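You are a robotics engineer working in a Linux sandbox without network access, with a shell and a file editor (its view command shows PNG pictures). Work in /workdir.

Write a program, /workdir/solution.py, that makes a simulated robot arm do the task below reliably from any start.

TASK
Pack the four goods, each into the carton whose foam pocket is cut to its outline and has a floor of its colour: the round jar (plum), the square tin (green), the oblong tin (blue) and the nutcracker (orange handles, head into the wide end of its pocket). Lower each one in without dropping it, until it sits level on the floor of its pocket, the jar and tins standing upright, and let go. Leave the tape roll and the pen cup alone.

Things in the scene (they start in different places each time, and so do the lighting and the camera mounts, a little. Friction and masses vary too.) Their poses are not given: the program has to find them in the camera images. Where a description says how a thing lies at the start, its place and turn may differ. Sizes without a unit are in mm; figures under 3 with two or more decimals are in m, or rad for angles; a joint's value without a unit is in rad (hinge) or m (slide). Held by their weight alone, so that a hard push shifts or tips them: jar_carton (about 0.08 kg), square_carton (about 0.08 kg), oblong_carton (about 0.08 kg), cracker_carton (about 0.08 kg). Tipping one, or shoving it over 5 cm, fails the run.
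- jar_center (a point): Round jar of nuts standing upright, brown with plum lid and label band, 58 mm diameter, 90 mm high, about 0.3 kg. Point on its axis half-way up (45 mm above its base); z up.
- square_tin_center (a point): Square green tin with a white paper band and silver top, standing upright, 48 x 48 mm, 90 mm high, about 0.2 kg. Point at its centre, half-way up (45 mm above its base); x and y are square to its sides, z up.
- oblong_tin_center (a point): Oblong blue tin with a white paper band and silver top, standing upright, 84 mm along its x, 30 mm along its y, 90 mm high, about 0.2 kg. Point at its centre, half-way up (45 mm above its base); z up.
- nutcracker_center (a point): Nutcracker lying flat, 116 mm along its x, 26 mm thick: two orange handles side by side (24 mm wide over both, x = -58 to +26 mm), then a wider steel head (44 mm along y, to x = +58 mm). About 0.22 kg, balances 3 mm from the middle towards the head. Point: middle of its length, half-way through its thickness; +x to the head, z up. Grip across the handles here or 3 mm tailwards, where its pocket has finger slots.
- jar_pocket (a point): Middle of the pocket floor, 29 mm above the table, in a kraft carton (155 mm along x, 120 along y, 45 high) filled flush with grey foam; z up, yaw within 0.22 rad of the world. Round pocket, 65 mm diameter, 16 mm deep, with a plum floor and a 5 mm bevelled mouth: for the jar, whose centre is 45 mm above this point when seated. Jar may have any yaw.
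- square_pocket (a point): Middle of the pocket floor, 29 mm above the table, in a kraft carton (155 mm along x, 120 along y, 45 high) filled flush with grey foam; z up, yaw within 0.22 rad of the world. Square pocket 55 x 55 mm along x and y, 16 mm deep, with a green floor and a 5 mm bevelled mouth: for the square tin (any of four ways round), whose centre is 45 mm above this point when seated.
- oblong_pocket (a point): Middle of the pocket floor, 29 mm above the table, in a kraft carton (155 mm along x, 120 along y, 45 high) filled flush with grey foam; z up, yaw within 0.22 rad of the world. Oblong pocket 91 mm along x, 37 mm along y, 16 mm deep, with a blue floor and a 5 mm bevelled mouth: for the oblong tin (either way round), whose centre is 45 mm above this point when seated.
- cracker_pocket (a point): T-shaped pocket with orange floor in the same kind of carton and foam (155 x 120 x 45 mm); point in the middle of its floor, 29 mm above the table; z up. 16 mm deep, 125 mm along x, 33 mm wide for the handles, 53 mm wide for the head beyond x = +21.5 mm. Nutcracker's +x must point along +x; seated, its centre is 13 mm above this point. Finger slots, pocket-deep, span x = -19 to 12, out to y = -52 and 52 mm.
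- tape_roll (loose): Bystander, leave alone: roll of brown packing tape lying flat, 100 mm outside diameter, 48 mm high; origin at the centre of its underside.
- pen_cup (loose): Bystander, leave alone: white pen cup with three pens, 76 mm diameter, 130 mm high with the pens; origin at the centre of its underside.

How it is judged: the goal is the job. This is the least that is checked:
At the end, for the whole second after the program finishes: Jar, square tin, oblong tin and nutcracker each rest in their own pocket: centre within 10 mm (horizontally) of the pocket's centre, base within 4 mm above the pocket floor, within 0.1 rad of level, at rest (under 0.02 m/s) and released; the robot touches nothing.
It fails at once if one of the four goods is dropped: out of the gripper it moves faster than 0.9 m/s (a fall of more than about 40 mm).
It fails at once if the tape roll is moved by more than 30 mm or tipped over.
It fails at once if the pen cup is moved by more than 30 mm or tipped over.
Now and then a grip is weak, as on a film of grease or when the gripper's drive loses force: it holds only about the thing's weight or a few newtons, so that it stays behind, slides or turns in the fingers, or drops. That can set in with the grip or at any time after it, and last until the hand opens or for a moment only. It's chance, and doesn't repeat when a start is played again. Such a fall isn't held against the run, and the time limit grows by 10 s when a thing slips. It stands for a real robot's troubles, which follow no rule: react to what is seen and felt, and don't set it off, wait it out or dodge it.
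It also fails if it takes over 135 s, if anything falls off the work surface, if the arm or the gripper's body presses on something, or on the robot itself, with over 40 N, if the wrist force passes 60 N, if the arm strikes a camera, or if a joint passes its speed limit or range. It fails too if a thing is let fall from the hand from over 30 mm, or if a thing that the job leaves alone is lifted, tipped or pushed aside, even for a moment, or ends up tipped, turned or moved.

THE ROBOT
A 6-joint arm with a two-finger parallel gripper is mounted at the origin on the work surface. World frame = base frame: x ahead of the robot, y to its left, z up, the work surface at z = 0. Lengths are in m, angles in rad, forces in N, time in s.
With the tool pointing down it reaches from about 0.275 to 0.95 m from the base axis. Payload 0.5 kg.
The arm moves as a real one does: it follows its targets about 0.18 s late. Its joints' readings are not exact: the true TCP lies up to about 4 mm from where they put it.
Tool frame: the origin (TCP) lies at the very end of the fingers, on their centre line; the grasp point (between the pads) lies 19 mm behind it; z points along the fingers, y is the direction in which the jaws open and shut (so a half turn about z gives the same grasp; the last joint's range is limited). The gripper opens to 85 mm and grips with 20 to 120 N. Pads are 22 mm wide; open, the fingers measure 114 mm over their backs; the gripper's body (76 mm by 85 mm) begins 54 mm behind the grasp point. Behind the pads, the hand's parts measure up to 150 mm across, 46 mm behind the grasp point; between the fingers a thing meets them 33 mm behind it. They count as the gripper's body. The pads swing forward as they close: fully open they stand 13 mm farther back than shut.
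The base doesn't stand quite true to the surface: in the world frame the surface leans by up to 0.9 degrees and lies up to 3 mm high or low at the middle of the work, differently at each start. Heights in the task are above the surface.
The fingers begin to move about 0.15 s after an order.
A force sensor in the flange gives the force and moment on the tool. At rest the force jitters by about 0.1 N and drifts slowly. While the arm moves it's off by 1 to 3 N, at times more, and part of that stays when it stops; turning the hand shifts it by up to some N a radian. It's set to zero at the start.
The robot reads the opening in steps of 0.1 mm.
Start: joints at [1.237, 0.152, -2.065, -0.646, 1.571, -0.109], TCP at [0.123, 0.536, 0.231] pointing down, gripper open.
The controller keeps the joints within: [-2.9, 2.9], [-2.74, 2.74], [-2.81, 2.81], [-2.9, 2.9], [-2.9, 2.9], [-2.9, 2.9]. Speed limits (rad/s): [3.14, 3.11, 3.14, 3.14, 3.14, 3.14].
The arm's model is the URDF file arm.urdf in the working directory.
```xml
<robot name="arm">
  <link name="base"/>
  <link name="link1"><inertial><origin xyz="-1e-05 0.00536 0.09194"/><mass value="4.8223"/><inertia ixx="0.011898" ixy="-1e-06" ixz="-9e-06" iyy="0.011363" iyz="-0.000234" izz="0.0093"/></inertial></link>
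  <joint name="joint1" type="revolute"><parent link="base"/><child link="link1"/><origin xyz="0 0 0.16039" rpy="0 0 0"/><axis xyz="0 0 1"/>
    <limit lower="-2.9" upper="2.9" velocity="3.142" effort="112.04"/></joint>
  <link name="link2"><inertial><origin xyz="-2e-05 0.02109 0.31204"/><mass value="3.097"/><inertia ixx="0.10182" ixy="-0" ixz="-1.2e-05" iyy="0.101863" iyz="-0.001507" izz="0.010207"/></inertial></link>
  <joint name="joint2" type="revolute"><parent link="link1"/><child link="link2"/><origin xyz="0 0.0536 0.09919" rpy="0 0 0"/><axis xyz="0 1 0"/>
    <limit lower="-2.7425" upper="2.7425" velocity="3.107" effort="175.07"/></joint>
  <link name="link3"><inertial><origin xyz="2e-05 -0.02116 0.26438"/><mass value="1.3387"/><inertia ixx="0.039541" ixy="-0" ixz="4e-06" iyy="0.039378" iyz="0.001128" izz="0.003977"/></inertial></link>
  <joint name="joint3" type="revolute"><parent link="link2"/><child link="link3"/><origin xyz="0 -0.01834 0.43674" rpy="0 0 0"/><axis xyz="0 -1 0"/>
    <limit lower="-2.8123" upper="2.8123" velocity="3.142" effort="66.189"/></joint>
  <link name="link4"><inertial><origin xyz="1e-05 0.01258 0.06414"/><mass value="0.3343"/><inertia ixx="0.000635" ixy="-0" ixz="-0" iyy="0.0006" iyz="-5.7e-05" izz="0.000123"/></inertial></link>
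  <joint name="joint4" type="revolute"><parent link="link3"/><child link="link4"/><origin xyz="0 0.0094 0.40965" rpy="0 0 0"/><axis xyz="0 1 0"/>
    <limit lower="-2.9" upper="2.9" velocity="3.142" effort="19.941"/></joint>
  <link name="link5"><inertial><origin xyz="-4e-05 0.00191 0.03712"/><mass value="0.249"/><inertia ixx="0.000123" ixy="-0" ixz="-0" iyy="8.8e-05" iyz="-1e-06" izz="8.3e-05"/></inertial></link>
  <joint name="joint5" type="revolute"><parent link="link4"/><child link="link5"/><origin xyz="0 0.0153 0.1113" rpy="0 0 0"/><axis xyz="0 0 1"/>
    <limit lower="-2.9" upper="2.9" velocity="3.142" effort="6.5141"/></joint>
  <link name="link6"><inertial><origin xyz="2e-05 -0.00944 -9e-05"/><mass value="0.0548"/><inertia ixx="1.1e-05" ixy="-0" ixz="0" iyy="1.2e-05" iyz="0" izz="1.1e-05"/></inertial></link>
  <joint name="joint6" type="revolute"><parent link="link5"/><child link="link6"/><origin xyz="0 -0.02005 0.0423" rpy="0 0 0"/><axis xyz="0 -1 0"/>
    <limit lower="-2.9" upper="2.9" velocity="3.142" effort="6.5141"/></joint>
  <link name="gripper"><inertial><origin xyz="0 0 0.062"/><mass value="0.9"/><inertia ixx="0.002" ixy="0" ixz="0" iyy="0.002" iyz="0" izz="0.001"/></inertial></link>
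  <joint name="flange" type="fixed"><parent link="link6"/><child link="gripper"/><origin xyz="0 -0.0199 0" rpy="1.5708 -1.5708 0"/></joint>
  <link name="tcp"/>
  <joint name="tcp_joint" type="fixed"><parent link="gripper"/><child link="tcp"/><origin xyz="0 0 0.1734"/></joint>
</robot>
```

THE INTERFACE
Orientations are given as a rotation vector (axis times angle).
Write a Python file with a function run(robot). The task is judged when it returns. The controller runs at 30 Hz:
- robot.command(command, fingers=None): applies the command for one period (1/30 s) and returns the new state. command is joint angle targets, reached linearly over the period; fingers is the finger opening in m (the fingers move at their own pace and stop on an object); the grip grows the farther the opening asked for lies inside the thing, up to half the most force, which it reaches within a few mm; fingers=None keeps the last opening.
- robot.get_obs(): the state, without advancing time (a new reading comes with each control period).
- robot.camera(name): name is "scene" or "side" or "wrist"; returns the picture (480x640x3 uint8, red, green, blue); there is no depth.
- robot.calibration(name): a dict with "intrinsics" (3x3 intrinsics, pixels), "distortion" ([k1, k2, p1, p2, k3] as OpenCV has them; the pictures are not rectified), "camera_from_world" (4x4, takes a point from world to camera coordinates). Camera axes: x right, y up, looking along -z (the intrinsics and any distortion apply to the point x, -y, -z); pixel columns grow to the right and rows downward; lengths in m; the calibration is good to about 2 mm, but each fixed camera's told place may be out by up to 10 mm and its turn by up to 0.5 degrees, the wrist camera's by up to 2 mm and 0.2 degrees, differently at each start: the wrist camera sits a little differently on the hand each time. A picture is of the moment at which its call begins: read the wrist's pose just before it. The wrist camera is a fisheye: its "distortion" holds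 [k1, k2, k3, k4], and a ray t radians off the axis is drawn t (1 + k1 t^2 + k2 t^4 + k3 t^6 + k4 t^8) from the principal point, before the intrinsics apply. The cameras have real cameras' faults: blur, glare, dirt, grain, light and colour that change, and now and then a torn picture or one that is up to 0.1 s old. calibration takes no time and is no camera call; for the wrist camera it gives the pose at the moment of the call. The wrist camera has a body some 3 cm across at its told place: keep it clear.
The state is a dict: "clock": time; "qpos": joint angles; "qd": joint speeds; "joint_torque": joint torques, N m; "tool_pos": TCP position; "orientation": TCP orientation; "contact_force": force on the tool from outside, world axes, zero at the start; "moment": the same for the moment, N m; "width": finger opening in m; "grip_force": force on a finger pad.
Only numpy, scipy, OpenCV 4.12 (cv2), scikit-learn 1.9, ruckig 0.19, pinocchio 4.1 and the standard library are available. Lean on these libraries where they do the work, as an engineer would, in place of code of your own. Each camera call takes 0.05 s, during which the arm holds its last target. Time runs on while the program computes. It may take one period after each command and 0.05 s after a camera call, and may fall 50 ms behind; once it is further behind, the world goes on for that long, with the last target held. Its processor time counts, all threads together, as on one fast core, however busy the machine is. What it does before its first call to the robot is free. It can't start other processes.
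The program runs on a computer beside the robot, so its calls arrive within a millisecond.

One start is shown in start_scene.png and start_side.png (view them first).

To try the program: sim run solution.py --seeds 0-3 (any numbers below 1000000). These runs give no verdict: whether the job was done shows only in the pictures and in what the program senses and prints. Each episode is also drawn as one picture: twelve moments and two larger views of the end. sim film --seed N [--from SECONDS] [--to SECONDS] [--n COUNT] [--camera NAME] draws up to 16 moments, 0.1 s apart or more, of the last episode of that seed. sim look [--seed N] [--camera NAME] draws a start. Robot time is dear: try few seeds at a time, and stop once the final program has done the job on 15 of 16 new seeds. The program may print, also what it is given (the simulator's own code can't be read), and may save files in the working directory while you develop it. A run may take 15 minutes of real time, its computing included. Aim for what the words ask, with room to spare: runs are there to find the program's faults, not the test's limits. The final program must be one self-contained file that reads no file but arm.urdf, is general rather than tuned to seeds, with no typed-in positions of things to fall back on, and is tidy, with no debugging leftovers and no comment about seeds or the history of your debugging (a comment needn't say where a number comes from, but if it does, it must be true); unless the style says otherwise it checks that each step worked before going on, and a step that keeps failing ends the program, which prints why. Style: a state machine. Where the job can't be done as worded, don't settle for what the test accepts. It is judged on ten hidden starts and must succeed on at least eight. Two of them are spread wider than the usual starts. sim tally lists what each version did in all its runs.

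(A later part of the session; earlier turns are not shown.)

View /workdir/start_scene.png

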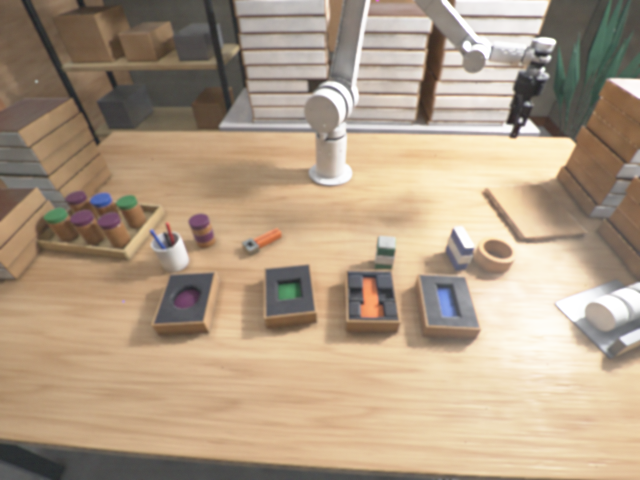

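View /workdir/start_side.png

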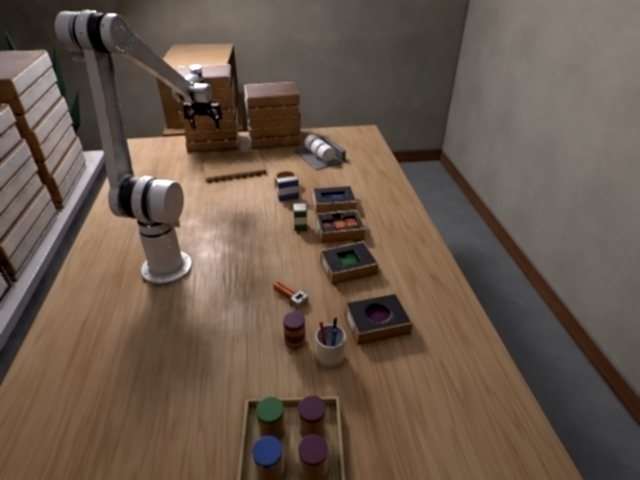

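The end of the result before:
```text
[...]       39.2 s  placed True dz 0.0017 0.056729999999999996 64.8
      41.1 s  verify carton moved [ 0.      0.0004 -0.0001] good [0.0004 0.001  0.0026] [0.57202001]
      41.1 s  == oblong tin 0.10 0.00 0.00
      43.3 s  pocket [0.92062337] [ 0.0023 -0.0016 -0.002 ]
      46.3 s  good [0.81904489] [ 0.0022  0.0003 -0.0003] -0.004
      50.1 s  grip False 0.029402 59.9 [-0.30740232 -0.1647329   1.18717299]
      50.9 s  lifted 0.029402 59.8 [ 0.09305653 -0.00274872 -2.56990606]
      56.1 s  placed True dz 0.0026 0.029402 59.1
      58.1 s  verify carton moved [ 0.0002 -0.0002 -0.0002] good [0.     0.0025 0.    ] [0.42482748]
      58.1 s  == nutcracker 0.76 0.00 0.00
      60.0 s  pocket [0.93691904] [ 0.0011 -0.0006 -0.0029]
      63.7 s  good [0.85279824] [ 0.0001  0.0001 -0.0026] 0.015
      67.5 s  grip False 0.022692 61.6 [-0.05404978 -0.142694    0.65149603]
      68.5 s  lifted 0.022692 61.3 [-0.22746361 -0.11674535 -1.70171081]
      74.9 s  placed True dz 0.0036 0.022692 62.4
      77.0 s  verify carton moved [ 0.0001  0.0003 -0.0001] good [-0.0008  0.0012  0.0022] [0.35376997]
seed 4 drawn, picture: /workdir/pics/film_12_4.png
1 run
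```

```bash
cd /workdir; cat > dev/ld.py <<'E'
import pickle,cv2,numpy as np
np.set_printoptions(precision=3,suppress=True,linewidth=170)
def load(s):
    sh,log=pickle.load(open(f'/workdir/data/run{s}.pkl','rb'))
    return [(n,cv2.imdecode(im,1),c,o) for n,im,c,o in sh],log
def trace(log,a,b,k=1):
    for q,f,o in [l for l in log if a<=l[2]['clock']<=b][::k]:
        print(f"{o['clock']:.2f}",(o['tool_pos']*1000).round(1),o['contact_force'].round(1),o['moment'].round(2),f"{o['width']*1000:.1f} {o['grip_force']:.1f}",f if f is not None else '')
def sheet(ims,n=5,w=384,path='/workdir/m.png'):
    ims=[cv2.resize(i,(w,w*i.shape[0]//i.shape[1]),interpolation=cv2.INTER_AREA) for i in ims]
    ims+=[ims[0]*0]*(-len(ims)%n)
    cv2.imwrite(path,np.vstack([np.hstack(ims[i:i+n]) for i in range(0,len(ims),n)]))
E
cd dev; python - <<'E'
from ld import *
for s in (1,2,3,4):
    sh,log=load(s); g=np.array([l[2]['grip_force'] for l in log]);t=np.array([l[2]['clock'] for l in log])
    on=np.flatnonzero(np.diff((g>1).astype(int)))
    for a,b in zip(on[::2],on[1::2]): print(s,t[a].round(1),t[b].round(1),g[a+12:b-5].min().round(1),g[a+12:b-5].max().round(1))
sh,log=load(3); trace(log,15.0,17.2,2);print(); trace(log,20.2,23.4,2)
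ims=[x[1] for x in sh if x[3]['grip_force']>5]
print(len(ims)); sheet(ims,6,320)
E
```

View /workdir/m.png

```text
1 15.4 22.6 61.8 62.7
1 32.9 40.6 63.5 64.7
1 50.3 57.0 59.3 60.5
1 69.5 77.5 16.4 67.2
2 15.0 21.6 62.3 63.4
2 31.3 37.8 64.0 65.0
2 48.6 55.9 60.4 61.5
2 66.4 72.9 61.9 62.9
3 15.8 22.7 43.3 66.9
3 32.4 39.2 64.0 64.8
3 49.4 56.0 61.4 62.4
3 67.4 74.8 60.6 61.8
4 16.4 23.1 62.6 63.6
4 32.8 39.4 63.8 64.8
4 49.8 56.2 59.3 60.4
4 67.2 75.1 61.3 62.4
15.00 [474.8  89.2  50.7] [-2.  -4.  -0.6] [-0.05  0.03 -0.02] 74.1 0.0 
15.07 [474.7  89.2  49.4] [-2.2 -4.5 -0.6] [-0.04  0.02 -0.03] 74.1 0.0 
15.13 [474.7  89.2  48.9] [-1.9 -4.1 -0.4] [-0.05  0.03 -0.02] 74.1 0.0 
15.20 [474.9  89.2  48.8] [-1.7 -4.4 -0.2] [-0.05  0.03 -0.03] 74.1 0.0 
15.27 [475.   89.2  48.9] [-1.9 -4.3 -0.1] [-0.03  0.03 -0.02] 74.1 0.0 
15.33 [475.   89.2  48.9] [-1.7 -4.1 -0.3] [-0.04  0.02 -0.03] 74.1 0.0 
15.40 [475.1  89.2  48.9] [-1.9 -4.2 -0.2] [-0.04  0.03 -0.02] 74.1 0.0 
15.47 [475.1  89.2  48.9] [-1.8 -4.  -0.2] [-0.06  0.02 -0.02] 74.1 0.0 
15.53 [475.1  89.2  48.9] [-1.8 -4.3 -0.3] [-0.05  0.02 -0.02] 74.1 0.0 
15.60 [475.1  89.2  48.9] [-1.8 -3.9 -0.3] [-0.05  0.01 -0.01] 74.1 0.0 
15.67 [475.1  89.2  48.9] [-1.6 -4.2 -0.1] [-0.05  0.02 -0.02] 74.1 0.0 
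15.73 [475.1  89.2  48.9] [-1.6 -4.3 -0.3] [-0.04  0.02 -0.02] 68.2 0.0 
15.80 [475.   89.2  48.7] [-1.6 -4.3 -0.2] [-0.04  0.01 -0.03] 58.7 0.0 
15.87 [475.   89.2  48.6] [-1.  -5.1 -0.9] [ 0.1  -0.55 -0.03] 48.7 2.2 
15.93 [475.5  89.2  49. ] [-2.4 -4.9  2.6] [-0.03  0.07 -0.02] 47.2 66.2 
16.00 [475.5  89.2  49. ] [-2.  -4.8  2.1] [-0.06  0.09 -0.03] 47.2 66.2 
16.07 [475.5  89.2  49. ] [-2.2 -4.6  2. ] [-0.08  0.08 -0.02] 47.2 66.2 
16.13 [475.5  89.2  49. ] [-2.  -4.8  2.2] [-0.08  0.08 -0.  ] 47.2 66.2 
16.25 [475.5  89.2  49. ] [-1.6 -4.7  3.4] [-0.04 -0.06 -0.03] 47.2 66.2 
16.32 [475.5  89.2  49. ] [-1.2 -4.6  4.5] [-0.02 -0.18 -0.03] 47.2 66.3 
16.38 [475.5  89.2  49. ] [ 0.6 -4.6  8.4] [ 0.06 -0.62 -0.05] 47.2 66.9 
16.45 [474.3  89.1  49.1] [-0.7 -3.9  1.1] [-0.03 -0.32 -0.02] 47.2 66.2 
16.52 [472.1  89.   50.7] [-2.7 -4.1 -4. ] [-0.04  0.08 -0.02] 47.2 65.7 
16.58 [472.7  89.1  55.4] [-2.  -3.6 -2.6] [-0.03  0.01 -0.01] 47.2 65.7 
16.65 [473.6  89.1  59.5] [-2.2 -4.1 -2. ] [-0.03  0.01 -0.03] 47.2 65.7 
16.72 [473.9  89.1  61.7] [-1.6 -4.4 -2.3] [-0.03  0.02 -0.03] 47.2 65.7 
16.78 [473.9  89.1  62.4] [-1.9 -4.1 -2.9] [-0.04  0.03 -0.02] 47.2 65.7 
16.85 [473.8  89.1  62.4] [-2.  -4.2 -3.2] [-0.05  0.03 -0.03] 47.2 65.7 
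16.92 [473.8  89.1  62.5] [-2.2 -4.3 -2.7] [-0.12 -0.01 -0.03] 47.2 65.2 
16.98 [473.7  89.1  62.5] [-2.3 -3.9 -3.1] [-0.02  0.05 -0.03] 47.2 65.2 
17.10 [473.9  89.1  62.8] [-1.8 -3.9 -2.9] [-0.03  0.02 -0.01] 47.5 45.3 
17.17 [473.9  89.1  63. ] [-1.6 -3.8 -3.1] [-0.04  0.01 -0.01] 47.5 43.5 

20.20 [ 676.9 -199.6  105.9] [ 0.1 -3.3 -2.7] [-0.03  0.01 -0.04] 47.5 43.3 
20.27 [ 677.2 -199.7  106.1] [-0.2 -3.6 -2.5] [-0.05 -0.   -0.04] 47.5 43.3 
20.38 [ 676.9 -199.7  105.7] [-0.2 -3.4 -2.8] [-0.03  0.01 -0.02] 47.5 43.3 
20.45 [ 676.6 -199.6  105. ] [-0.2 -3.5 -2.7] [-0.03  0.01 -0.03] 47.5 43.3 
20.52 [ 676.3 -199.5  104.4] [-0.  -3.2 -2.7] [-0.03  0.01 -0.01] 47.5 43.3 
20.58 [ 676.2 -199.5  104. ] [ 0.4 -3.2 -2.6] [-0.03 -0.   -0.01] 47.5 43.3 
20.65 [ 676.1 -199.5  103.7] [ 0.2 -3.3 -2.6] [-0.03 -0.   -0.03] 47.5 43.3 
20.72 [ 676.1 -199.5  103.4] [-0.2 -3.3 -2.4] [-0.03  0.01 -0.03] 47.5 43.3 
20.78 [ 676.1 -199.5  102.7] [-0.  -3.6 -2.4] [-0.03  0.01 -0.03] 47.5 43.3 
20.85 [ 676.1 -199.5  101.4] [ 0.3 -3.4 -2.3] [-0.03 -0.   -0.02] 47.5 43.3 
20.92 [ 676.  -199.4   99.8] [ 0.5 -3.  -2.1] [-0.03  0.01 -0.02] 47.5 43.3 
20.98 [ 675.9 -199.4   98. ] [ 0.3 -3.  -2.6] [-0.03  0.01 -0.02] 47.5 43.3 
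21.05 [ 675.8 -199.4   96.2] [ 0.1 -3.1 -2.7] [-0.02 -0.   -0.01] 47.5 43.3 
21.12 [ 675.8 -199.4   94.6] [ 0.1 -3.  -2.4] [-0.04  0.   -0.02] 47.5 43.3 
21.18 [ 675.9 -199.4   93. ] [ 0.5 -2.9 -2.4] [-0.04 -0.   -0.03] 47.5 43.3 
21.25 [ 675.9 -199.4   91.4] [ 0.1 -3.3 -2.3] [-0.04  0.   -0.02] 47.5 43.3 
21.32 [ 675.9 -199.4   89.7] [ 0.3 -3.  -2.5] [-0.04 -0.02 -0.04] 47.5 43.3 
21.38 [ 675.9 -199.4   88.1] [ 0.2 -3.3 -2.5] [-0.03 -0.01 -0.03] 47.5 43.3 
21.45 [ 675.9 -199.4   86.4] [ 0.2 -3.  -2.3] [-0.04 -0.01 -0.02] 47.5 43.3 
21.52 [ 675.8 -199.4   84.9] [ 0.7 -2.8 -2.5] [-0.04 -0.   -0.01] 47.5 43.3 
21.58 [ 675.7 -199.4   83.9] [ 0.2 -3.2 -2.4] [-0.03  0.   -0.03] 47.5 43.3 
21.65 [ 675.7 -199.4   83.5] [ 0.  -3.4 -2.7] [-0.05 -0.   -0.02] 47.5 43.3 
21.72 [ 675.8 -199.4   83.4] [ 0.2 -3.3 -2.1] [-0.03 -0.   -0.03] 47.5 43.3 
21.78 [ 675.9 -199.4   83.5] [ 0.1 -3.2 -2.4] [-0.02  0.   -0.02] 47.5 43.3 
21.85 [ 675.9 -199.4   83.5] [ 0.4 -3.2 -2.3] [-0.03 -0.   -0.02] 47.5 43.3 
21.92 [ 675.9 -199.4   83.5] [ 0.3 -3.5 -2.4] [-0.03  0.01 -0.02] 47.5 43.3 
21.98 [ 675.9 -199.4   83.5] [ 0.3 -3.4 -2.3] [-0.02  0.01 -0.03] 47.5 43.3 
22.05 [ 675.9 -199.5   83.5] [ 0.3 -3.2 -2.5] [-0.02 -0.01 -0.03] 47.5 43.3 
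22.12 [ 676.  -199.5   83.4] [ 0.2 -3.5 -2.3] [-0.03 -0.01 -0.02] 47.5 43.3 
22.18 [ 676.  -199.5   82.9] [ 0.2 -3.3 -2.2] [-0.04 -0.   -0.03] 47.5 43.3 
22.25 [ 676.  -199.5   82.1] [ 0.1 -2.9 -2.4] [-0.03 -0.01 -0.02] 47.5 43.3 
22.32 [ 676.1 -199.5   81.4] [ 0.3 -3.  -2.2] [-0.03 -0.01 -0.03] 47.5 43.3 
22.38 [ 675.9 -199.4   80.4] [-0.2 -2.8 -2.3] [-0.04 -0.01 -0.02] 47.5 43.3 
22.45 [ 676.1 -199.6   80. ] [-2.2 -3.2  3.2] [ 0.03  0.34 -0.  ] 47.5 44.0 
22.52 [ 676.3 -199.6   80. ] [-1.7 -3.   2.9] [0.09 0.31 0.  ] 47.5 43.4 
22.63 [ 676.3 -199.6   80. ] [-1.7 -2.9  3. ] [0.09 0.3  0.  ] 47.5 43.3 0.063458
22.70 [ 676.3 -199.6   80. ] [-1.9 -2.9  2.9] [0.08 0.31 0.  ] 47.5 43.3 
22.77 [ 676.2 -199.6   79.8] [ 0.1 -2.9 -0.8] [-0.04  0.01 -0.03] 48.8 0.0 
22.83 [ 676.2 -199.6   79.9] [-0.2 -2.8 -0.8] [-0.02  0.02 -0.03] 58.2 0.0 
22.90 [ 676.2 -199.6   79.9] [ 0.  -2.9 -0.2] [-0.03  0.01 -0.03] 63.3 0.0 
22.97 [ 676.1 -199.5   79.8] [ 0.4 -3.1 -0. ] [-0.03 -0.   -0.03] 63.4 0.0 
23.03 [ 676.  -199.5   79.7] [ 0.3 -3.1 -0.1] [-0.03 -0.01 -0.02] 63.4 0.0 
23.10 [ 675.9 -199.5   79.6] [ 0.1 -2.9 -0.1] [-0.03 -0.   -0.03] 63.4 0.0 
23.17 [ 675.6 -199.3   79.4] [ 0.4 -3.  -0.1] [-0.03 -0.01 -0.01] 63.4 0.0 
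23.23 [ 674.5 -198.9   79.5] [ 0.8 -2.5 -1. ] [-0.03 -0.01 -0.02] 63.4 0.0 
23.30 [ 673.1 -198.3   84.2] [ 1.5 -3.  -2.3] [-0.03 -0.02 -0.01] 63.4 0.0 
23.37 [ 671.8 -197.8   94.8] [ 0.7 -3.7 -1.5] [-0.03  0.03 -0.02] 63.4 0.0 
24
```

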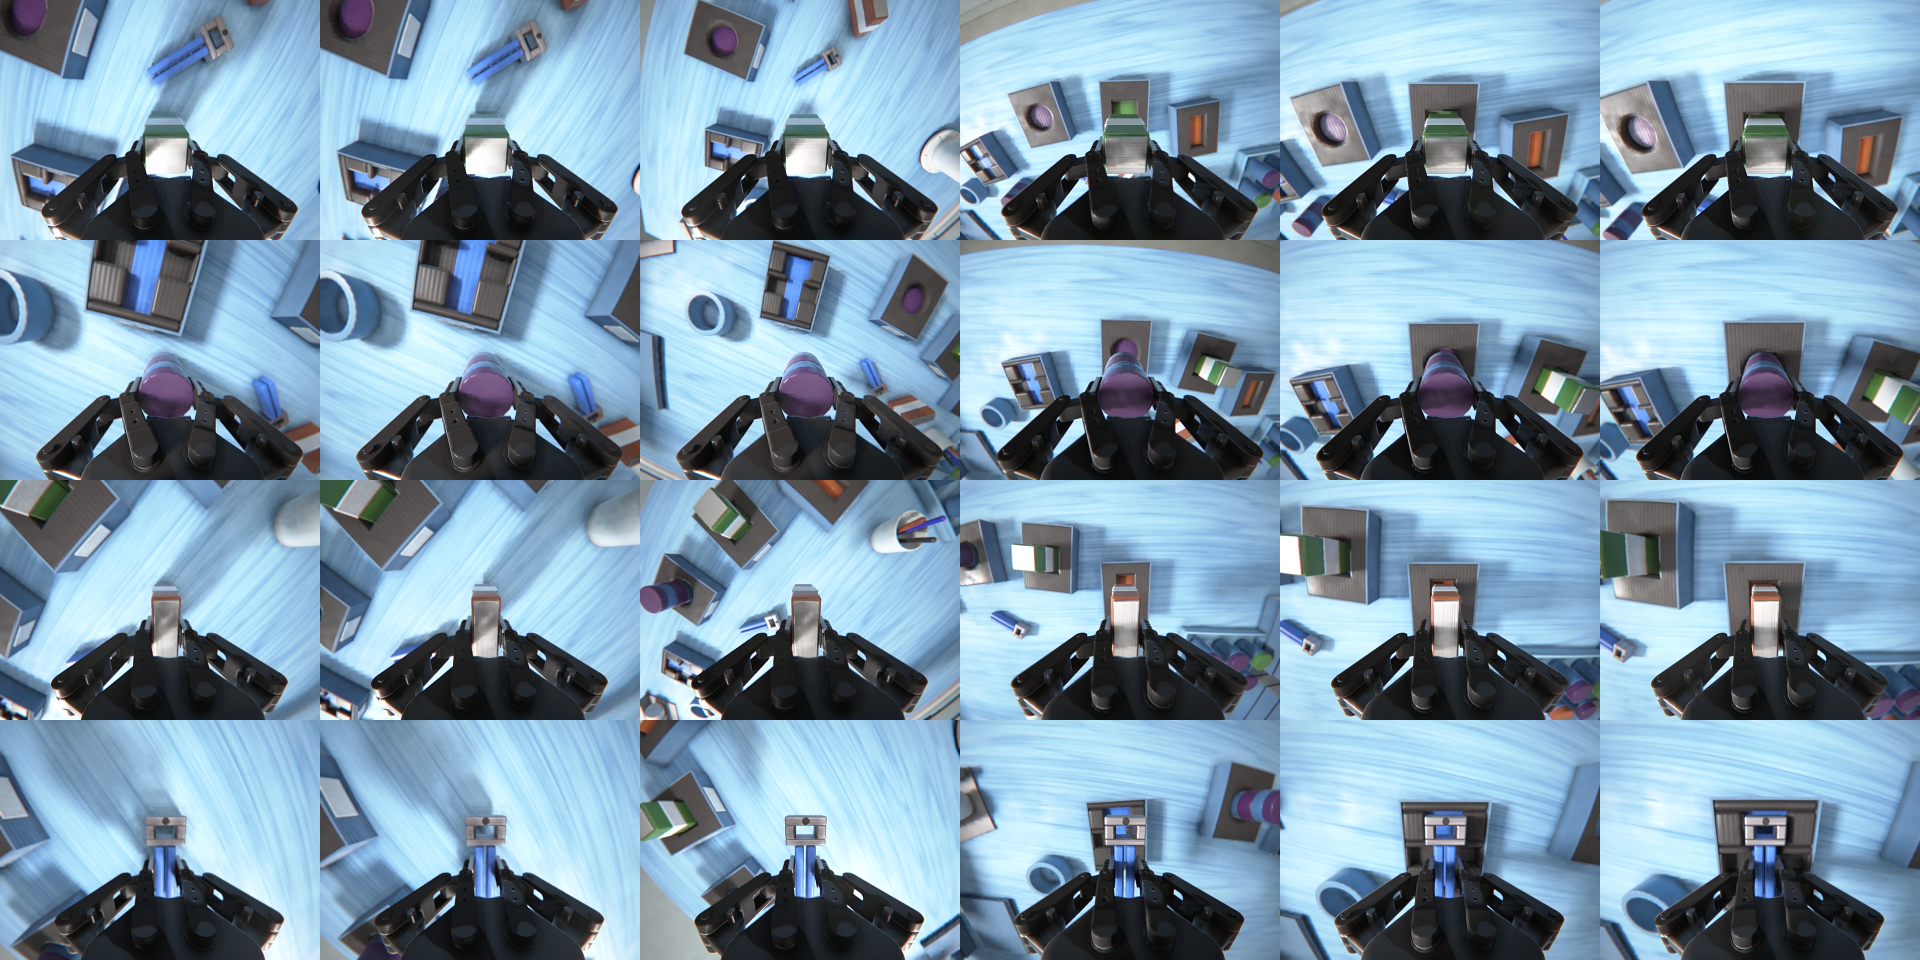

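```bash
cd /workdir/dev; sed -i 's/ims=\[cv2.resize(i,/ims=[cv2.resize(i[...,::-1].copy(),/' ld.py; python - <<'E'
from ld import *
sh,log=load(1); trace(log,69.3,77.6,3)
ims=[x[1] for x in sh if x[3]['grip_force']>5][-6:]
sheet(ims,3,640)
E
```

View /workdir/m.png

View /workdir/pics/film_9_1.png

```text
69.33 [417.8 163.1   5.7] [-5.2 -1.7  0.5] [-0.    0.01 -0.01] 44.2 0.0 
69.42 [417.8 163.1   5.7] [-5.4 -1.8  0.4] [-0.01  0.02 -0.  ] 29.3 0.0 
69.53 [418.4 163.3   6.1] [-5.3 -1.5  1.1] [ 0.03  0.12 -0.01] 22.7 61.3 
69.62 [418.4 163.3   6.1] [-5.4 -1.5  1.4] [ 0.02  0.15 -0.  ] 22.7 61.3 
69.72 [418.4 163.3   6.1] [-5.3 -1.6  1.3] [0.02 0.14 0.02] 22.7 61.3 
69.88 [418.4 163.3   6.1] [-5.4 -1.6  1.3] [0.02 0.16 0.  ] 22.7 61.3 
69.97 [418.4 163.3   6.1] [-4.8 -1.3  3.2] [0.03 0.05 0.  ] 22.7 61.4 
70.08 [416.9 163.    7.3] [-5.5 -2.1 -3.4] [-0.01  0.08  0.01] 22.7 60.9 
70.17 [418.9 163.5  14.9] [-5.3 -1.3 -1.9] [0.   0.03 0.  ] 22.7 60.9 
70.28 [420.7 163.9  20.5] [-5.2 -1.2 -1.8] [-0.02  0.03  0.01] 22.7 60.9 
70.38 [419.9 163.7  21.3] [-5.7 -1.2 -2.1] [-0.01  0.03  0.01] 22.7 60.9 
70.47 [418.6 163.4  20.7] [-5.1 -1.2 -2.4] [-0.02  0.03  0.01] 22.7 60.9 
70.58 [418.1 163.2  20.5] [-4.8 -1.2 -2.2] [-0.    0.02  0.  ] 22.7 60.9 
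70.67 [417.9 163.2  20.5] [-5.1 -1.4 -2.3] [-0.01  0.02  0.01] 22.7 60.9 
70.78 [418.  163.2  20.8] [-4.8 -1.4 -2.2] [-0.    0.03  0.  ] 22.7 60.9 
70.92 [418.  163.2  20.9] [-4.8 -1.5 -2.5] [-0.    0.03  0.01] 22.7 60.9 
71.03 [417.3 163.1  21.8] [-4.7 -1.4 -3.1] [0.   0.02 0.01] 22.7 60.9 
71.12 [416.1 162.8  29.1] [-5.1 -2.3 -3.3] [-0.    0.03  0.  ] 22.7 60.9 
71.22 [415.9 162.7  47.8] [-5.7 -3.3 -4.1] [-0.    0.01  0.01] 22.7 60.9 
71.33 [414.5 162.4  73.8] [-5.2 -1.4 -1.9] [-0.    0.04 -0.  ] 22.7 60.9 
71.42 [414.4 162.4 102.1] [-5.4 -1.4 -2. ] [-0.01  0.04 -0.  ] 22.7 60.9 
71.53 [415.9 162.7 126.5] [-4.8 -0.2 -1.1] [-0.01  0.02  0.01] 22.7 60.9 
71.67 [415.8 162.7 142.2] [-4.3 -1.4 -1.1] [-0.    0.04 -0.01] 22.7 60.9 
71.78 [415.5 162.6 143.1] [-4.7 -1.4 -2. ] [0.   0.02 0.02] 22.7 60.9 
71.88 [416.3 162.  143.4] [-5.3 -0.1 -1.7] [0.07 0.05 0.02] 22.7 60.9 
71.97 [419.2 156.2 143.9] [-5.4 -0.8 -2.3] [0.07 0.06 0.01] 23.1 47.4 
72.08 [423.9 145.2 144.4] [-6.  -0.3 -1.4] [ 0.05  0.04 -0.01] 22.4 65.9 
72.17 [430.8 129.  145.6] [-8.6  0.4 -2.2] [ 0.03  0.05 -0.01] 22.4 66.0 
72.28 [439.4 109.2 147.1] [-8.7  1.7 -2.3] [ 0.03  0.05 -0.02] 22.4 66.0 
72.38 [448.3  87.7 147.4] [-10.   -0.6  -3.3] [ 0.02  0.05 -0.03] 22.4 66.1 
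72.47 [457.1  65.7 147.3] [-12.5   1.7  -1.7] [ 0.01  0.06 -0.06] 22.4 66.1 
72.58 [466.1  43.6 147.3] [-13.2   4.1  -1.9] [ 0.02  0.07 -0.07] 22.4 66.1 
72.67 [475.1  21.4 147.3] [-11.1   4.3  -3.6] [ 0.02  0.07 -0.09] 22.4 66.1 
72.78 [484.   -0.9 147.3] [-12.2   6.   -1.3] [ 0.03  0.06 -0.13] 22.4 66.1 
72.88 [493.  -23.1 147.3] [-11.6   6.8  -1.8] [ 0.03  0.07 -0.15] 22.4 66.1 
72.97 [502.  -45.3 147.4] [-11.2   7.5  -2.1] [ 0.03  0.07 -0.17] 22.4 66.1 
73.08 [510.9 -67.6 147.4] [-11.9   8.9  -0.9] [ 0.05  0.06 -0.18] 22.4 66.1 
73.17 [519.9 -89.8 147.4] [-12.2  12.2  -3.8] [ 0.05  0.06 -0.22] 22.4 66.1 
73.28 [ 528.9 -112.1  147.5] [-8.6 11.1 -3. ] [ 0.06  0.07 -0.22] 22.4 66.1 
73.38 [ 537.9 -134.3  147.5] [-7.6 11.5 -1.6] [ 0.06  0.06 -0.22] 22.4 66.1 
73.47 [ 546.8 -156.6  147.5] [-7.9 12.3 -1.3] [ 0.07  0.05 -0.24] 22.4 66.1 
73.58 [ 555.8 -178.9  147.6] [-7.1 14.5 -1. ] [ 0.07  0.06 -0.25] 22.4 66.1 
73.67 [ 564.8 -201.1  147.6] [-5.4 13.7 -1.9] [ 0.07  0.04 -0.24] 22.4 66.1 
73.78 [ 573.8 -223.4  147.6] [-4.9 12.7 -2.5] [ 0.08  0.03 -0.24] 22.4 66.1 
73.88 [ 582.7 -245.4  147.7] [-2.3 12.7 -0.1] [ 0.04  0.02 -0.24] 22.4 66.1 
73.97 [ 590.7 -265.5  147.6] [-1.5 13.3 -1.8] [ 0.03  0.02 -0.22] 22.4 66.1 
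74.08 [ 596.9 -281.4  147.5] [-1.6 11.9 -2.3] [ 0.   -0.01 -0.22] 22.4 66.1 
74.17 [ 601.1 -292.1  147.4] [ 0.2 10.9 -1.8] [ 0.02  0.01 -0.2 ] 22.4 66.1 
74.33 [ 603.6 -299.   147.3] [ 0.1 12.3 -2.2] [ 0.05  0.01 -0.2 ] 22.4 66.1 
74.42 [ 603.8 -300.7  146.6] [ 0.6 11.7 -1.2] [ 0.06  0.   -0.19] 22.4 66.1 
74.53 [ 604.6 -302.1  141.8] [-0.7 12.  -1.5] [ 0.08  0.05 -0.2 ] 22.4 66.1 
74.62 [ 607.5 -304.5  128.7] [ 1.  11.5 -1.3] [ 0.04 -0.01 -0.19] 22.4 66.1 
74.72 [ 607.5 -304.7  104. ] [ 0.7 11.3 -2.3] [ 0.07  0.02 -0.18] 22.4 66.1 
74.83 [ 605.9 -303.8   78.7] [ 0.  12.2 -3.6] [ 0.07  0.04 -0.19] 22.4 66.0 
74.92 [ 604.7 -303.2   63.5] [ 0.5 12.4 -2.3] [ 0.07  0.03 -0.18] 22.4 66.0 
75.03 [ 604.7 -303.4   59.4] [ 0.1 12.1 -2.1] [ 0.07  0.03 -0.18] 22.4 66.0 
75.12 [ 605.1 -303.8   59.6] [ 0.6 11.8 -1.9] [ 0.05  0.01 -0.19] 22.4 66.0 
75.28 [ 604.7 -303.7   59. ] [ 0.6 12.1 -1.9] [ 0.07  0.01 -0.19] 22.4 66.0 
75.38 [ 604.2 -303.5   58. ] [ 0.7 12.  -2.2] [ 0.08  0.02 -0.2 ] 22.4 66.0 
75.47 [ 603.9 -303.4   57.4] [ 0.7 11.8 -1.7] [ 0.08  0.03 -0.19] 22.4 66.0 
75.58 [ 603.9 -303.4   57. ] [ 0.7 11.8 -1.4] [ 0.07  0.04 -0.2 ] 22.4 66.0 
75.67 [ 603.9 -303.4   55.7] [ 0.6 12.1 -1.4] [ 0.06  0.02 -0.2 ] 22.4 66.0 
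75.78 [ 603.8 -303.3   53.3] [ 0.6 12.4 -1.4] [ 0.08  0.02 -0.21] 22.4 66.0 
75.88 [ 603.6 -303.2   50.7] [ 0.4 12.  -1.8] [ 0.08  0.02 -0.18] 22.4 66.0 
75.97 [ 603.6 -303.2   48.1] [ 0.6 11.9 -1.9] [ 0.07  0.02 -0.19] 22.4 66.0 
76.08 [ 603.6 -303.2   45.7] [ 0.2 11.6 -2.3] [ 0.07  0.01 -0.18] 22.4 66.0 
76.17 [ 603.6 -303.2   43.3] [ 0.3 11.9 -1.7] [ 0.07  0.02 -0.2 ] 22.4 66.0 
76.28 [ 603.6 -303.2   40.8] [ 0.3 12.  -1.9] [ 0.07  0.01 -0.19] 22.4 66.0 
76.38 [ 603.5 -303.2   38.4] [ 0.5 11.4 -2.4] [ 0.06  0.01 -0.2 ] 22.4 66.0 
76.47 [ 603.5 -303.1   37.1] [ 0.5 11.7 -1.9] [ 0.06  0.02 -0.2 ] 22.4 66.0 
76.58 [ 603.5 -303.2   36.9] [ 0.7 11.7 -2. ] [ 0.06  0.02 -0.18] 22.4 66.0 
76.67 [ 603.6 -303.2   37. ] [ 1.1 11.7 -1.9] [ 0.08  0.02 -0.19] 22.4 66.0 
76.78 [ 603.6 -303.2   37. ] [ 0.9 11.5 -2. ] [ 0.06  0.01 -0.19] 22.4 66.0 
76.88 [ 603.6 -303.2   37. ] [ 0.8 11.6 -1.9] [ 0.07  0.03 -0.2 ] 22.4 66.0 
76.97 [ 603.7 -303.3   36.8] [ 0.9 11.8 -1.9] [ 0.07  0.02 -0.2 ] 22.4 66.0 
77.08 [ 603.7 -303.2   36. ] [ 0.6 12.4  0.9] [ 0.18  0.18 -0.22] 22.4 66.3 
77.17 [ 603.9 -303.3   35.4] [-1.1 13.7  6.5] [ 0.55  0.8  -0.29] 22.4 67.2 
77.33 [ 603.9 -303.3   35.4] [-1.4 14.1  7. ] [ 0.57  0.85 -0.29] 22.4 67.2 0.038447999999999996
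77.42 [ 603.9 -303.3   35.4] [-1.5 14.   6.8] [ 0.58  0.85 -0.29] 22.4 67.2 
77.53 [ 603.8 -303.4   35.3] [ 0.2 11.6  0.4] [ 0.07  0.01 -0.18] 33.3 0.0
```

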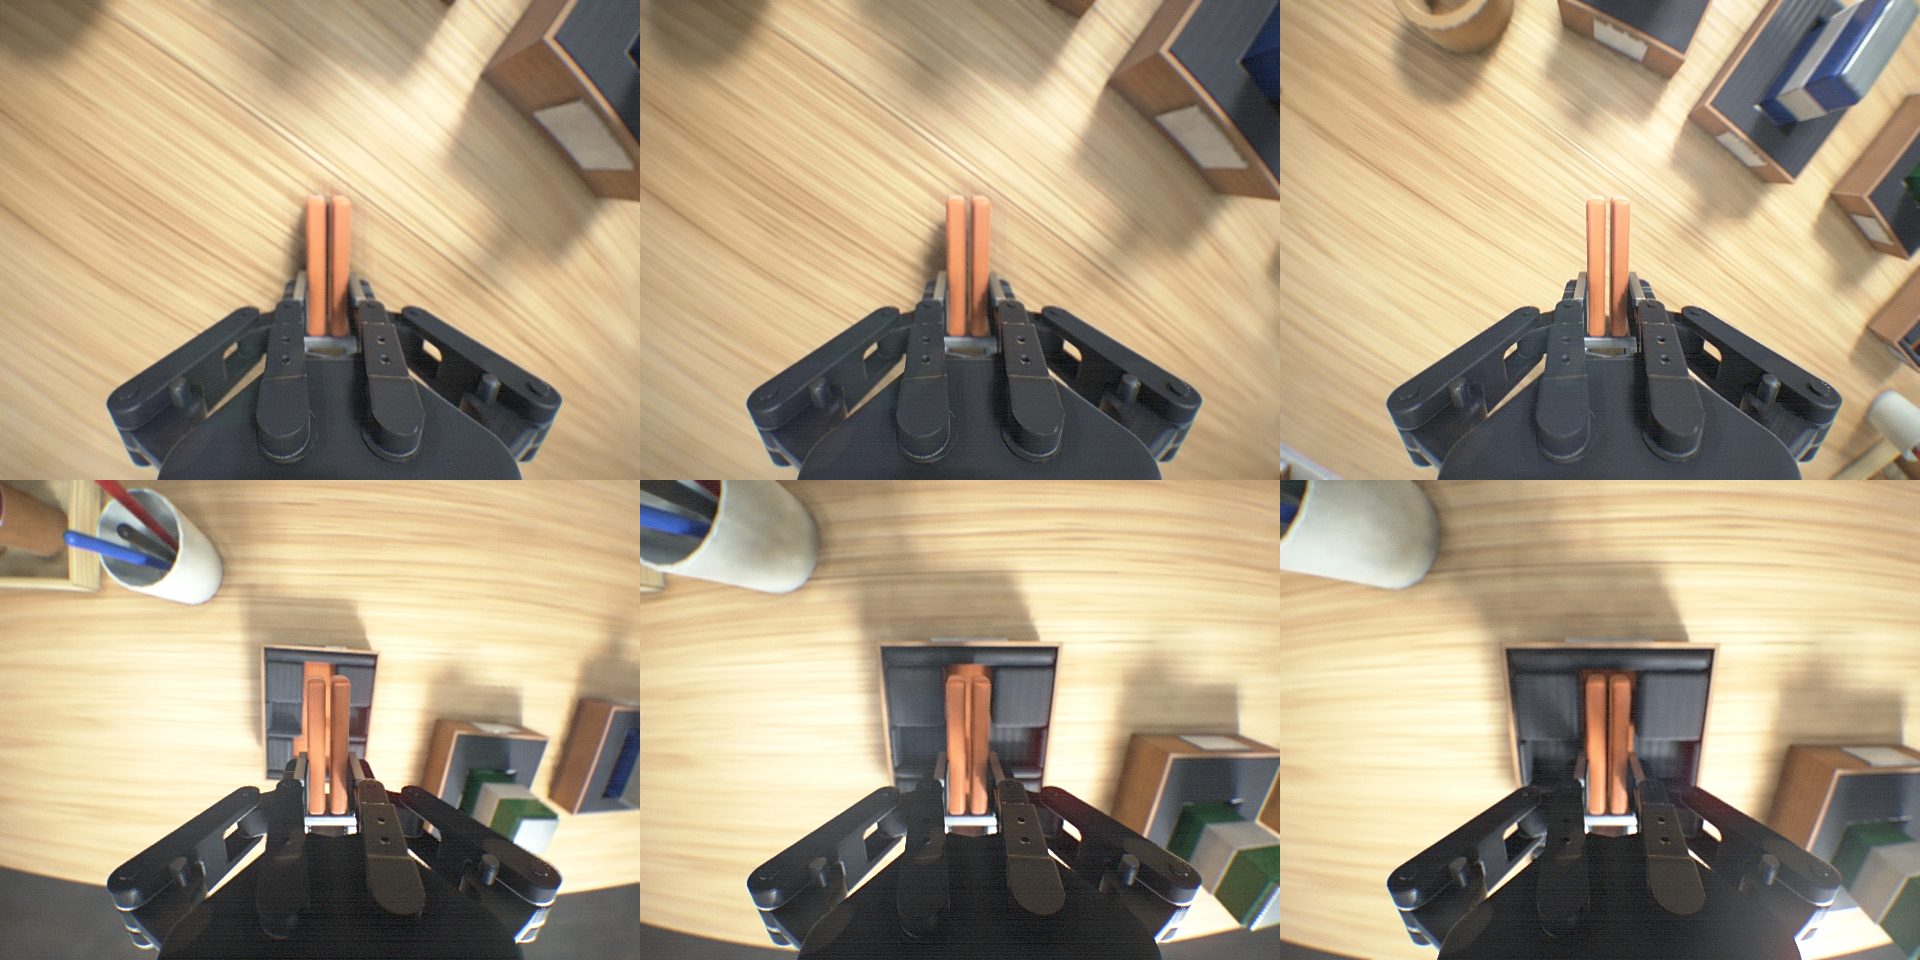

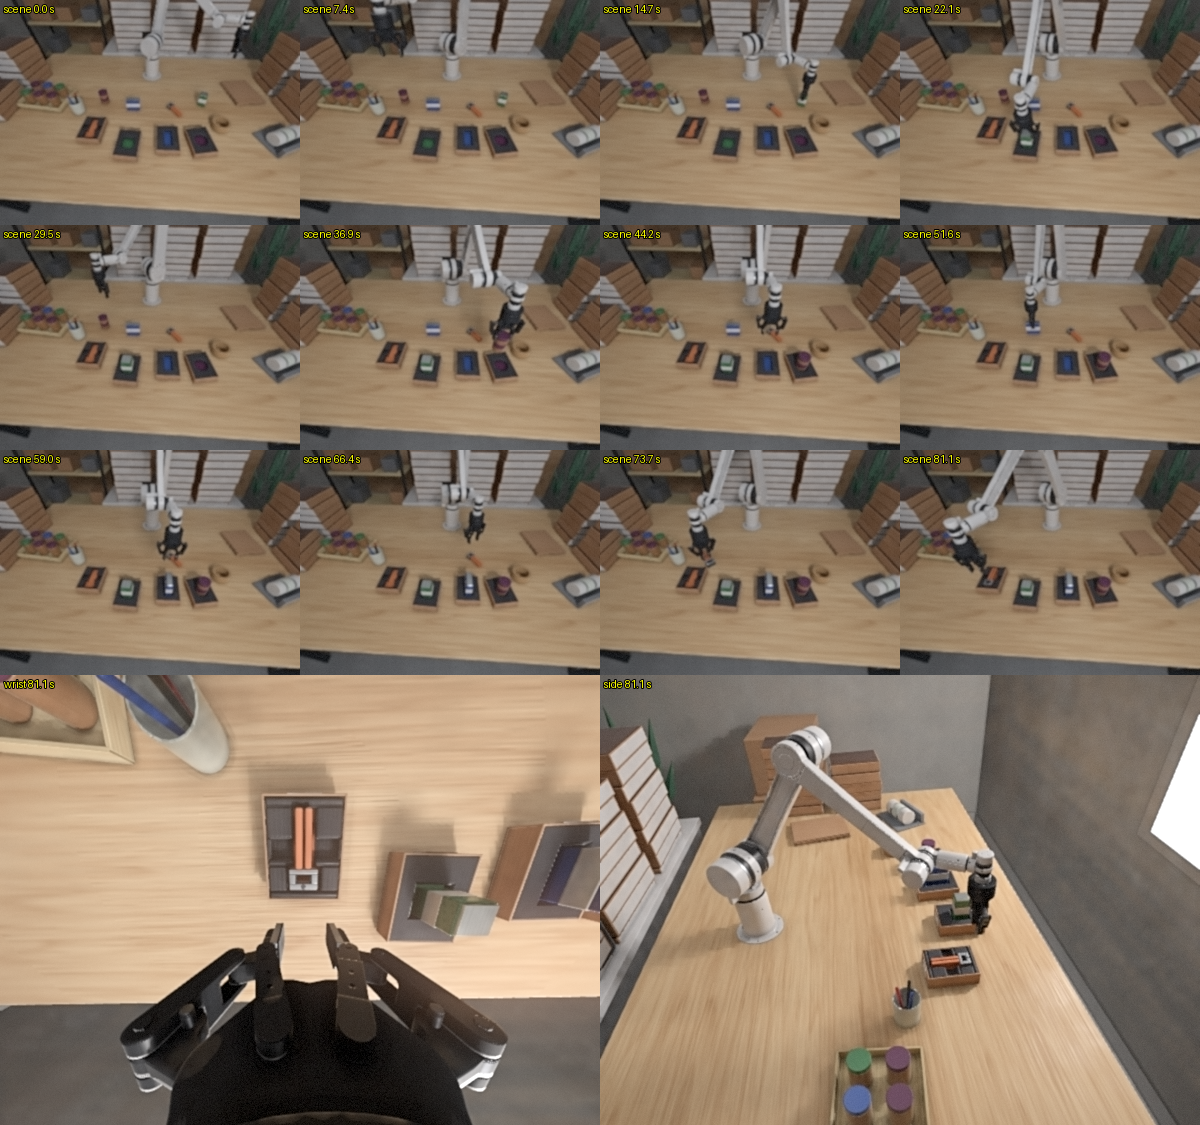

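```bash
cd /workdir/dev; cat a_vis.py b_arm.py c_task.py > lib.py; python - <<'E'
from ld import *
from lib import *
import time
goods=make_goods()
for s in (1,2,3,4):
    sh,log=load(s)
    H=[x for x in sh if x[3]['grip_force']>5]
    for k,g in enumerate(goods):
        ref=None;out=[]
        for n,im,c,o in H[6*k:6*k+6]:
            v=View(im,c,True); v.last_row=340
            v.from_world=v.from_world@pose(o['tool_pos'],0,Rotation.from_rotvec(o['orientation']).as_matrix())
            fr=np.array([.005,.001,.005,.001,.1,.001])
            if ref is None:
                c=[refine(g.model,np.linalg.inv(hand_down(g.grip,t)),[v],fr) for t in (0,np.pi)]
                i=np.argmax([support(g.model,T,[v])[0] for T in c]); ref=c[i];T=ref;base=np.linalg.inv(hand_down(g.grip,i*np.pi))
            else: T=refine(g.model,ref,[v],fr);base=ref
            d=(T-base)[:3,3]*1000; r=Rotation.from_matrix(T[:3,:3]@base[:3,:3].T).as_rotvec()[1]
            out.append(f"[{d[0]:5.1f}{d[1]:5.1f}{d[2]:5.1f} {r:5.2f} s{support(g.model,T,[v])[0]:.2f}]")
        print(s,g.name[:4],*out)
E
```

```text
1 squa [ -0.1 -1.7  8.5  0.03 s0.65] [ -0.0 -0.1  0.1  0.00 s0.65] [ -0.1 -0.2 -1.2 -0.01 s0.66] [  0.3  0.2 -0.1 -0.01 s0.61] [  0.8 -0.1 -3.3 -0.02 s0.69] [  0.7 -0.1 -3.4 -0.02 s0.69]
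1 jar [  2.0 -0.8 -8.8 -0.06 s0.45] [ -0.0  0.1  0.8  0.01 s0.44] [ -0.5 -0.1  1.8 -0.00 s0.46] [ -1.0 -0.5  4.1  0.02 s0.53] [ -0.7 -0.5  3.3  0.03 s0.51] [ -1.9 -0.7  6.2  0.01 s0.61]
1 oblo [  0.2 -1.3  8.4  0.05 s0.49] [ -1.7  0.0 -0.8 -0.03 s0.50] [ -1.7  0.1 -2.2 -0.04 s0.46] [ -1.2  0.5  1.9 -0.02 s0.61] [ -1.4  0.5  1.2 -0.03 s0.67] [ -1.6  0.5  1.6 -0.04 s0.66]
1 nutc [ -2.3 -1.9  2.5 -0.20 s0.62] [  0.5 -0.0 -0.7  0.02 s0.43] [  1.0  0.8 -1.9  0.05 s0.11] [  2.4 -0.1 -2.6  0.07 s0.17] [  0.4  0.0 -0.8  0.15 s0.29] [  0.4 -0.1  0.1  0.06 s0.60]
2 squa [  0.8  0.2  8.1  0.05 s0.26] [  0.2  0.0  0.1  0.01 s0.25] [  0.5  0.0 -0.2  0.01 s0.24] [ -0.9  0.2  0.3 -0.03 s0.52] [ -0.5  0.4 -1.2 -0.03 s0.51] [  0.3  0.1 -4.1 -0.04 s0.54]
2 jar [ -1.1  0.1  1.9 -0.02 s0.43] [  0.1  0.1  0.4  0.01 s0.46] [  0.2  0.2  0.3  0.01 s0.46] [  0.7 -0.0 -0.1  0.01 s0.51] [  0.7 -0.1 -0.3  0.00 s0.52] [  0.5 -0.1 -0.6 -0.00 s0.51]
2 oblo [ -0.1  0.4  9.7  0.03 s0.45] [ -1.6 -0.1  0.0 -0.03 s0.42] [ -0.9  0.1 -2.3 -0.03 s0.48] [ -0.2  0.1 -0.1 -0.00 s0.52] [  0.2  0.1 -1.2 -0.00 s0.59] [  0.1  0.1 -1.6 -0.00 s0.61]
2 nutc [  2.4 -0.9  0.9  0.07 s0.56] [ -0.6  0.3 -0.5 -0.03 s0.27] [ -1.1  0.8 -1.1 -0.06 s0.25] [ -1.8  0.6  1.0 -0.05 s0.23] [ -1.3  0.2 -0.4 -0.06 s0.30] [ -1.6  0.1  0.3 -0.05 s0.63]
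3 squa [  0.3 -0.0  8.8  0.02 s0.54] [ -0.4  0.1  0.9 -0.01 s0.57] [ -0.5  0.0  0.2 -0.02 s0.58] [ -0.9  0.4  1.9 -0.01 s0.62] [ -0.8  0.6  1.9 -0.01 s0.62] [ -0.8  0.8 -0.1 -0.02 s0.68]
3 jar [ -0.6 -0.2  2.6 -0.02 s0.53] [  0.2 -0.0 -0.0  0.01 s0.55] [  0.8  0.2 -0.5  0.02 s0.60] [  0.8  0.1  0.2  0.03 s0.50] [  1.0 -0.0 -0.1  0.03 s0.59] [  0.9 -0.2 -1.2  0.01 s0.59]
3 oblo [ -0.7  0.2 13.0  0.04 s0.60] [ -0.0  0.0 -0.6  0.01 s0.58] [  0.4  0.1 -0.4  0.02 s0.52] [ -0.4  0.2  0.2  0.01 s0.57] [  0.3  0.3 -1.5  0.01 s0.65] [  0.0  0.3 -2.3  0.01 s0.67]
3 nutc [  1.6 -0.5  1.7  0.08 s0.62] [ -4.0  1.6-10.3 -0.41 s0.58] [ -0.2  0.4 -0.7 -0.01 s0.20] [ -1.1 -0.3 -1.2 -0.09 s0.28] [ -1.2 -0.3 -2.8 -0.10 s0.35] [ -1.4 -0.4 -3.0 -0.08 s0.74]
4 squa [ -2.5  0.2 10.3  0.01 s0.58] [ -0.0 -0.0 -0.2 -0.00 s0.59] [ -0.0 -0.2 -1.2 -0.02 s0.59] [  1.1 -0.2 -4.8  0.02 s0.52] [  0.4 -0.1 -2.0  0.03 s0.55] [  0.9  0.3 -3.5  0.02 s0.65]
4 jar [ -1.3 -0.5  2.3 -0.03 s0.53] [  0.2 -0.0 -0.0  0.01 s0.53] [  0.6  0.2  0.0  0.02 s0.55] [  0.9  0.2 -0.5  0.01 s0.56] [  0.8  0.1 -0.4  0.01 s0.62] [  0.6  0.0 -0.9 -0.00 s0.59]
4 oblo [ -1.6  0.4 11.1  0.03 s0.67] [ -0.0 -0.0  0.7  0.01 s0.67] [ -0.1  0.2 -1.7 -0.01 s0.67] [  0.3 -0.1  0.1  0.01 s0.60] [  1.3 -0.0 -0.7  0.02 s0.64] [  0.6  0.0 -1.3  0.00 s0.66]
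4 nutc [ -0.4 -0.2  2.0  0.01 s0.74] [  0.4  0.2  0.1  0.01 s0.60] [ -1.5  0.7 -9.3 -0.21 s0.63] [  0.8 -1.0 -1.6 -0.01 s0.28] [  0.9 -1.1 -2.2 -0.02 s0.43] [  1.9 -0.9 -0.3  0.06 s0.63]
```

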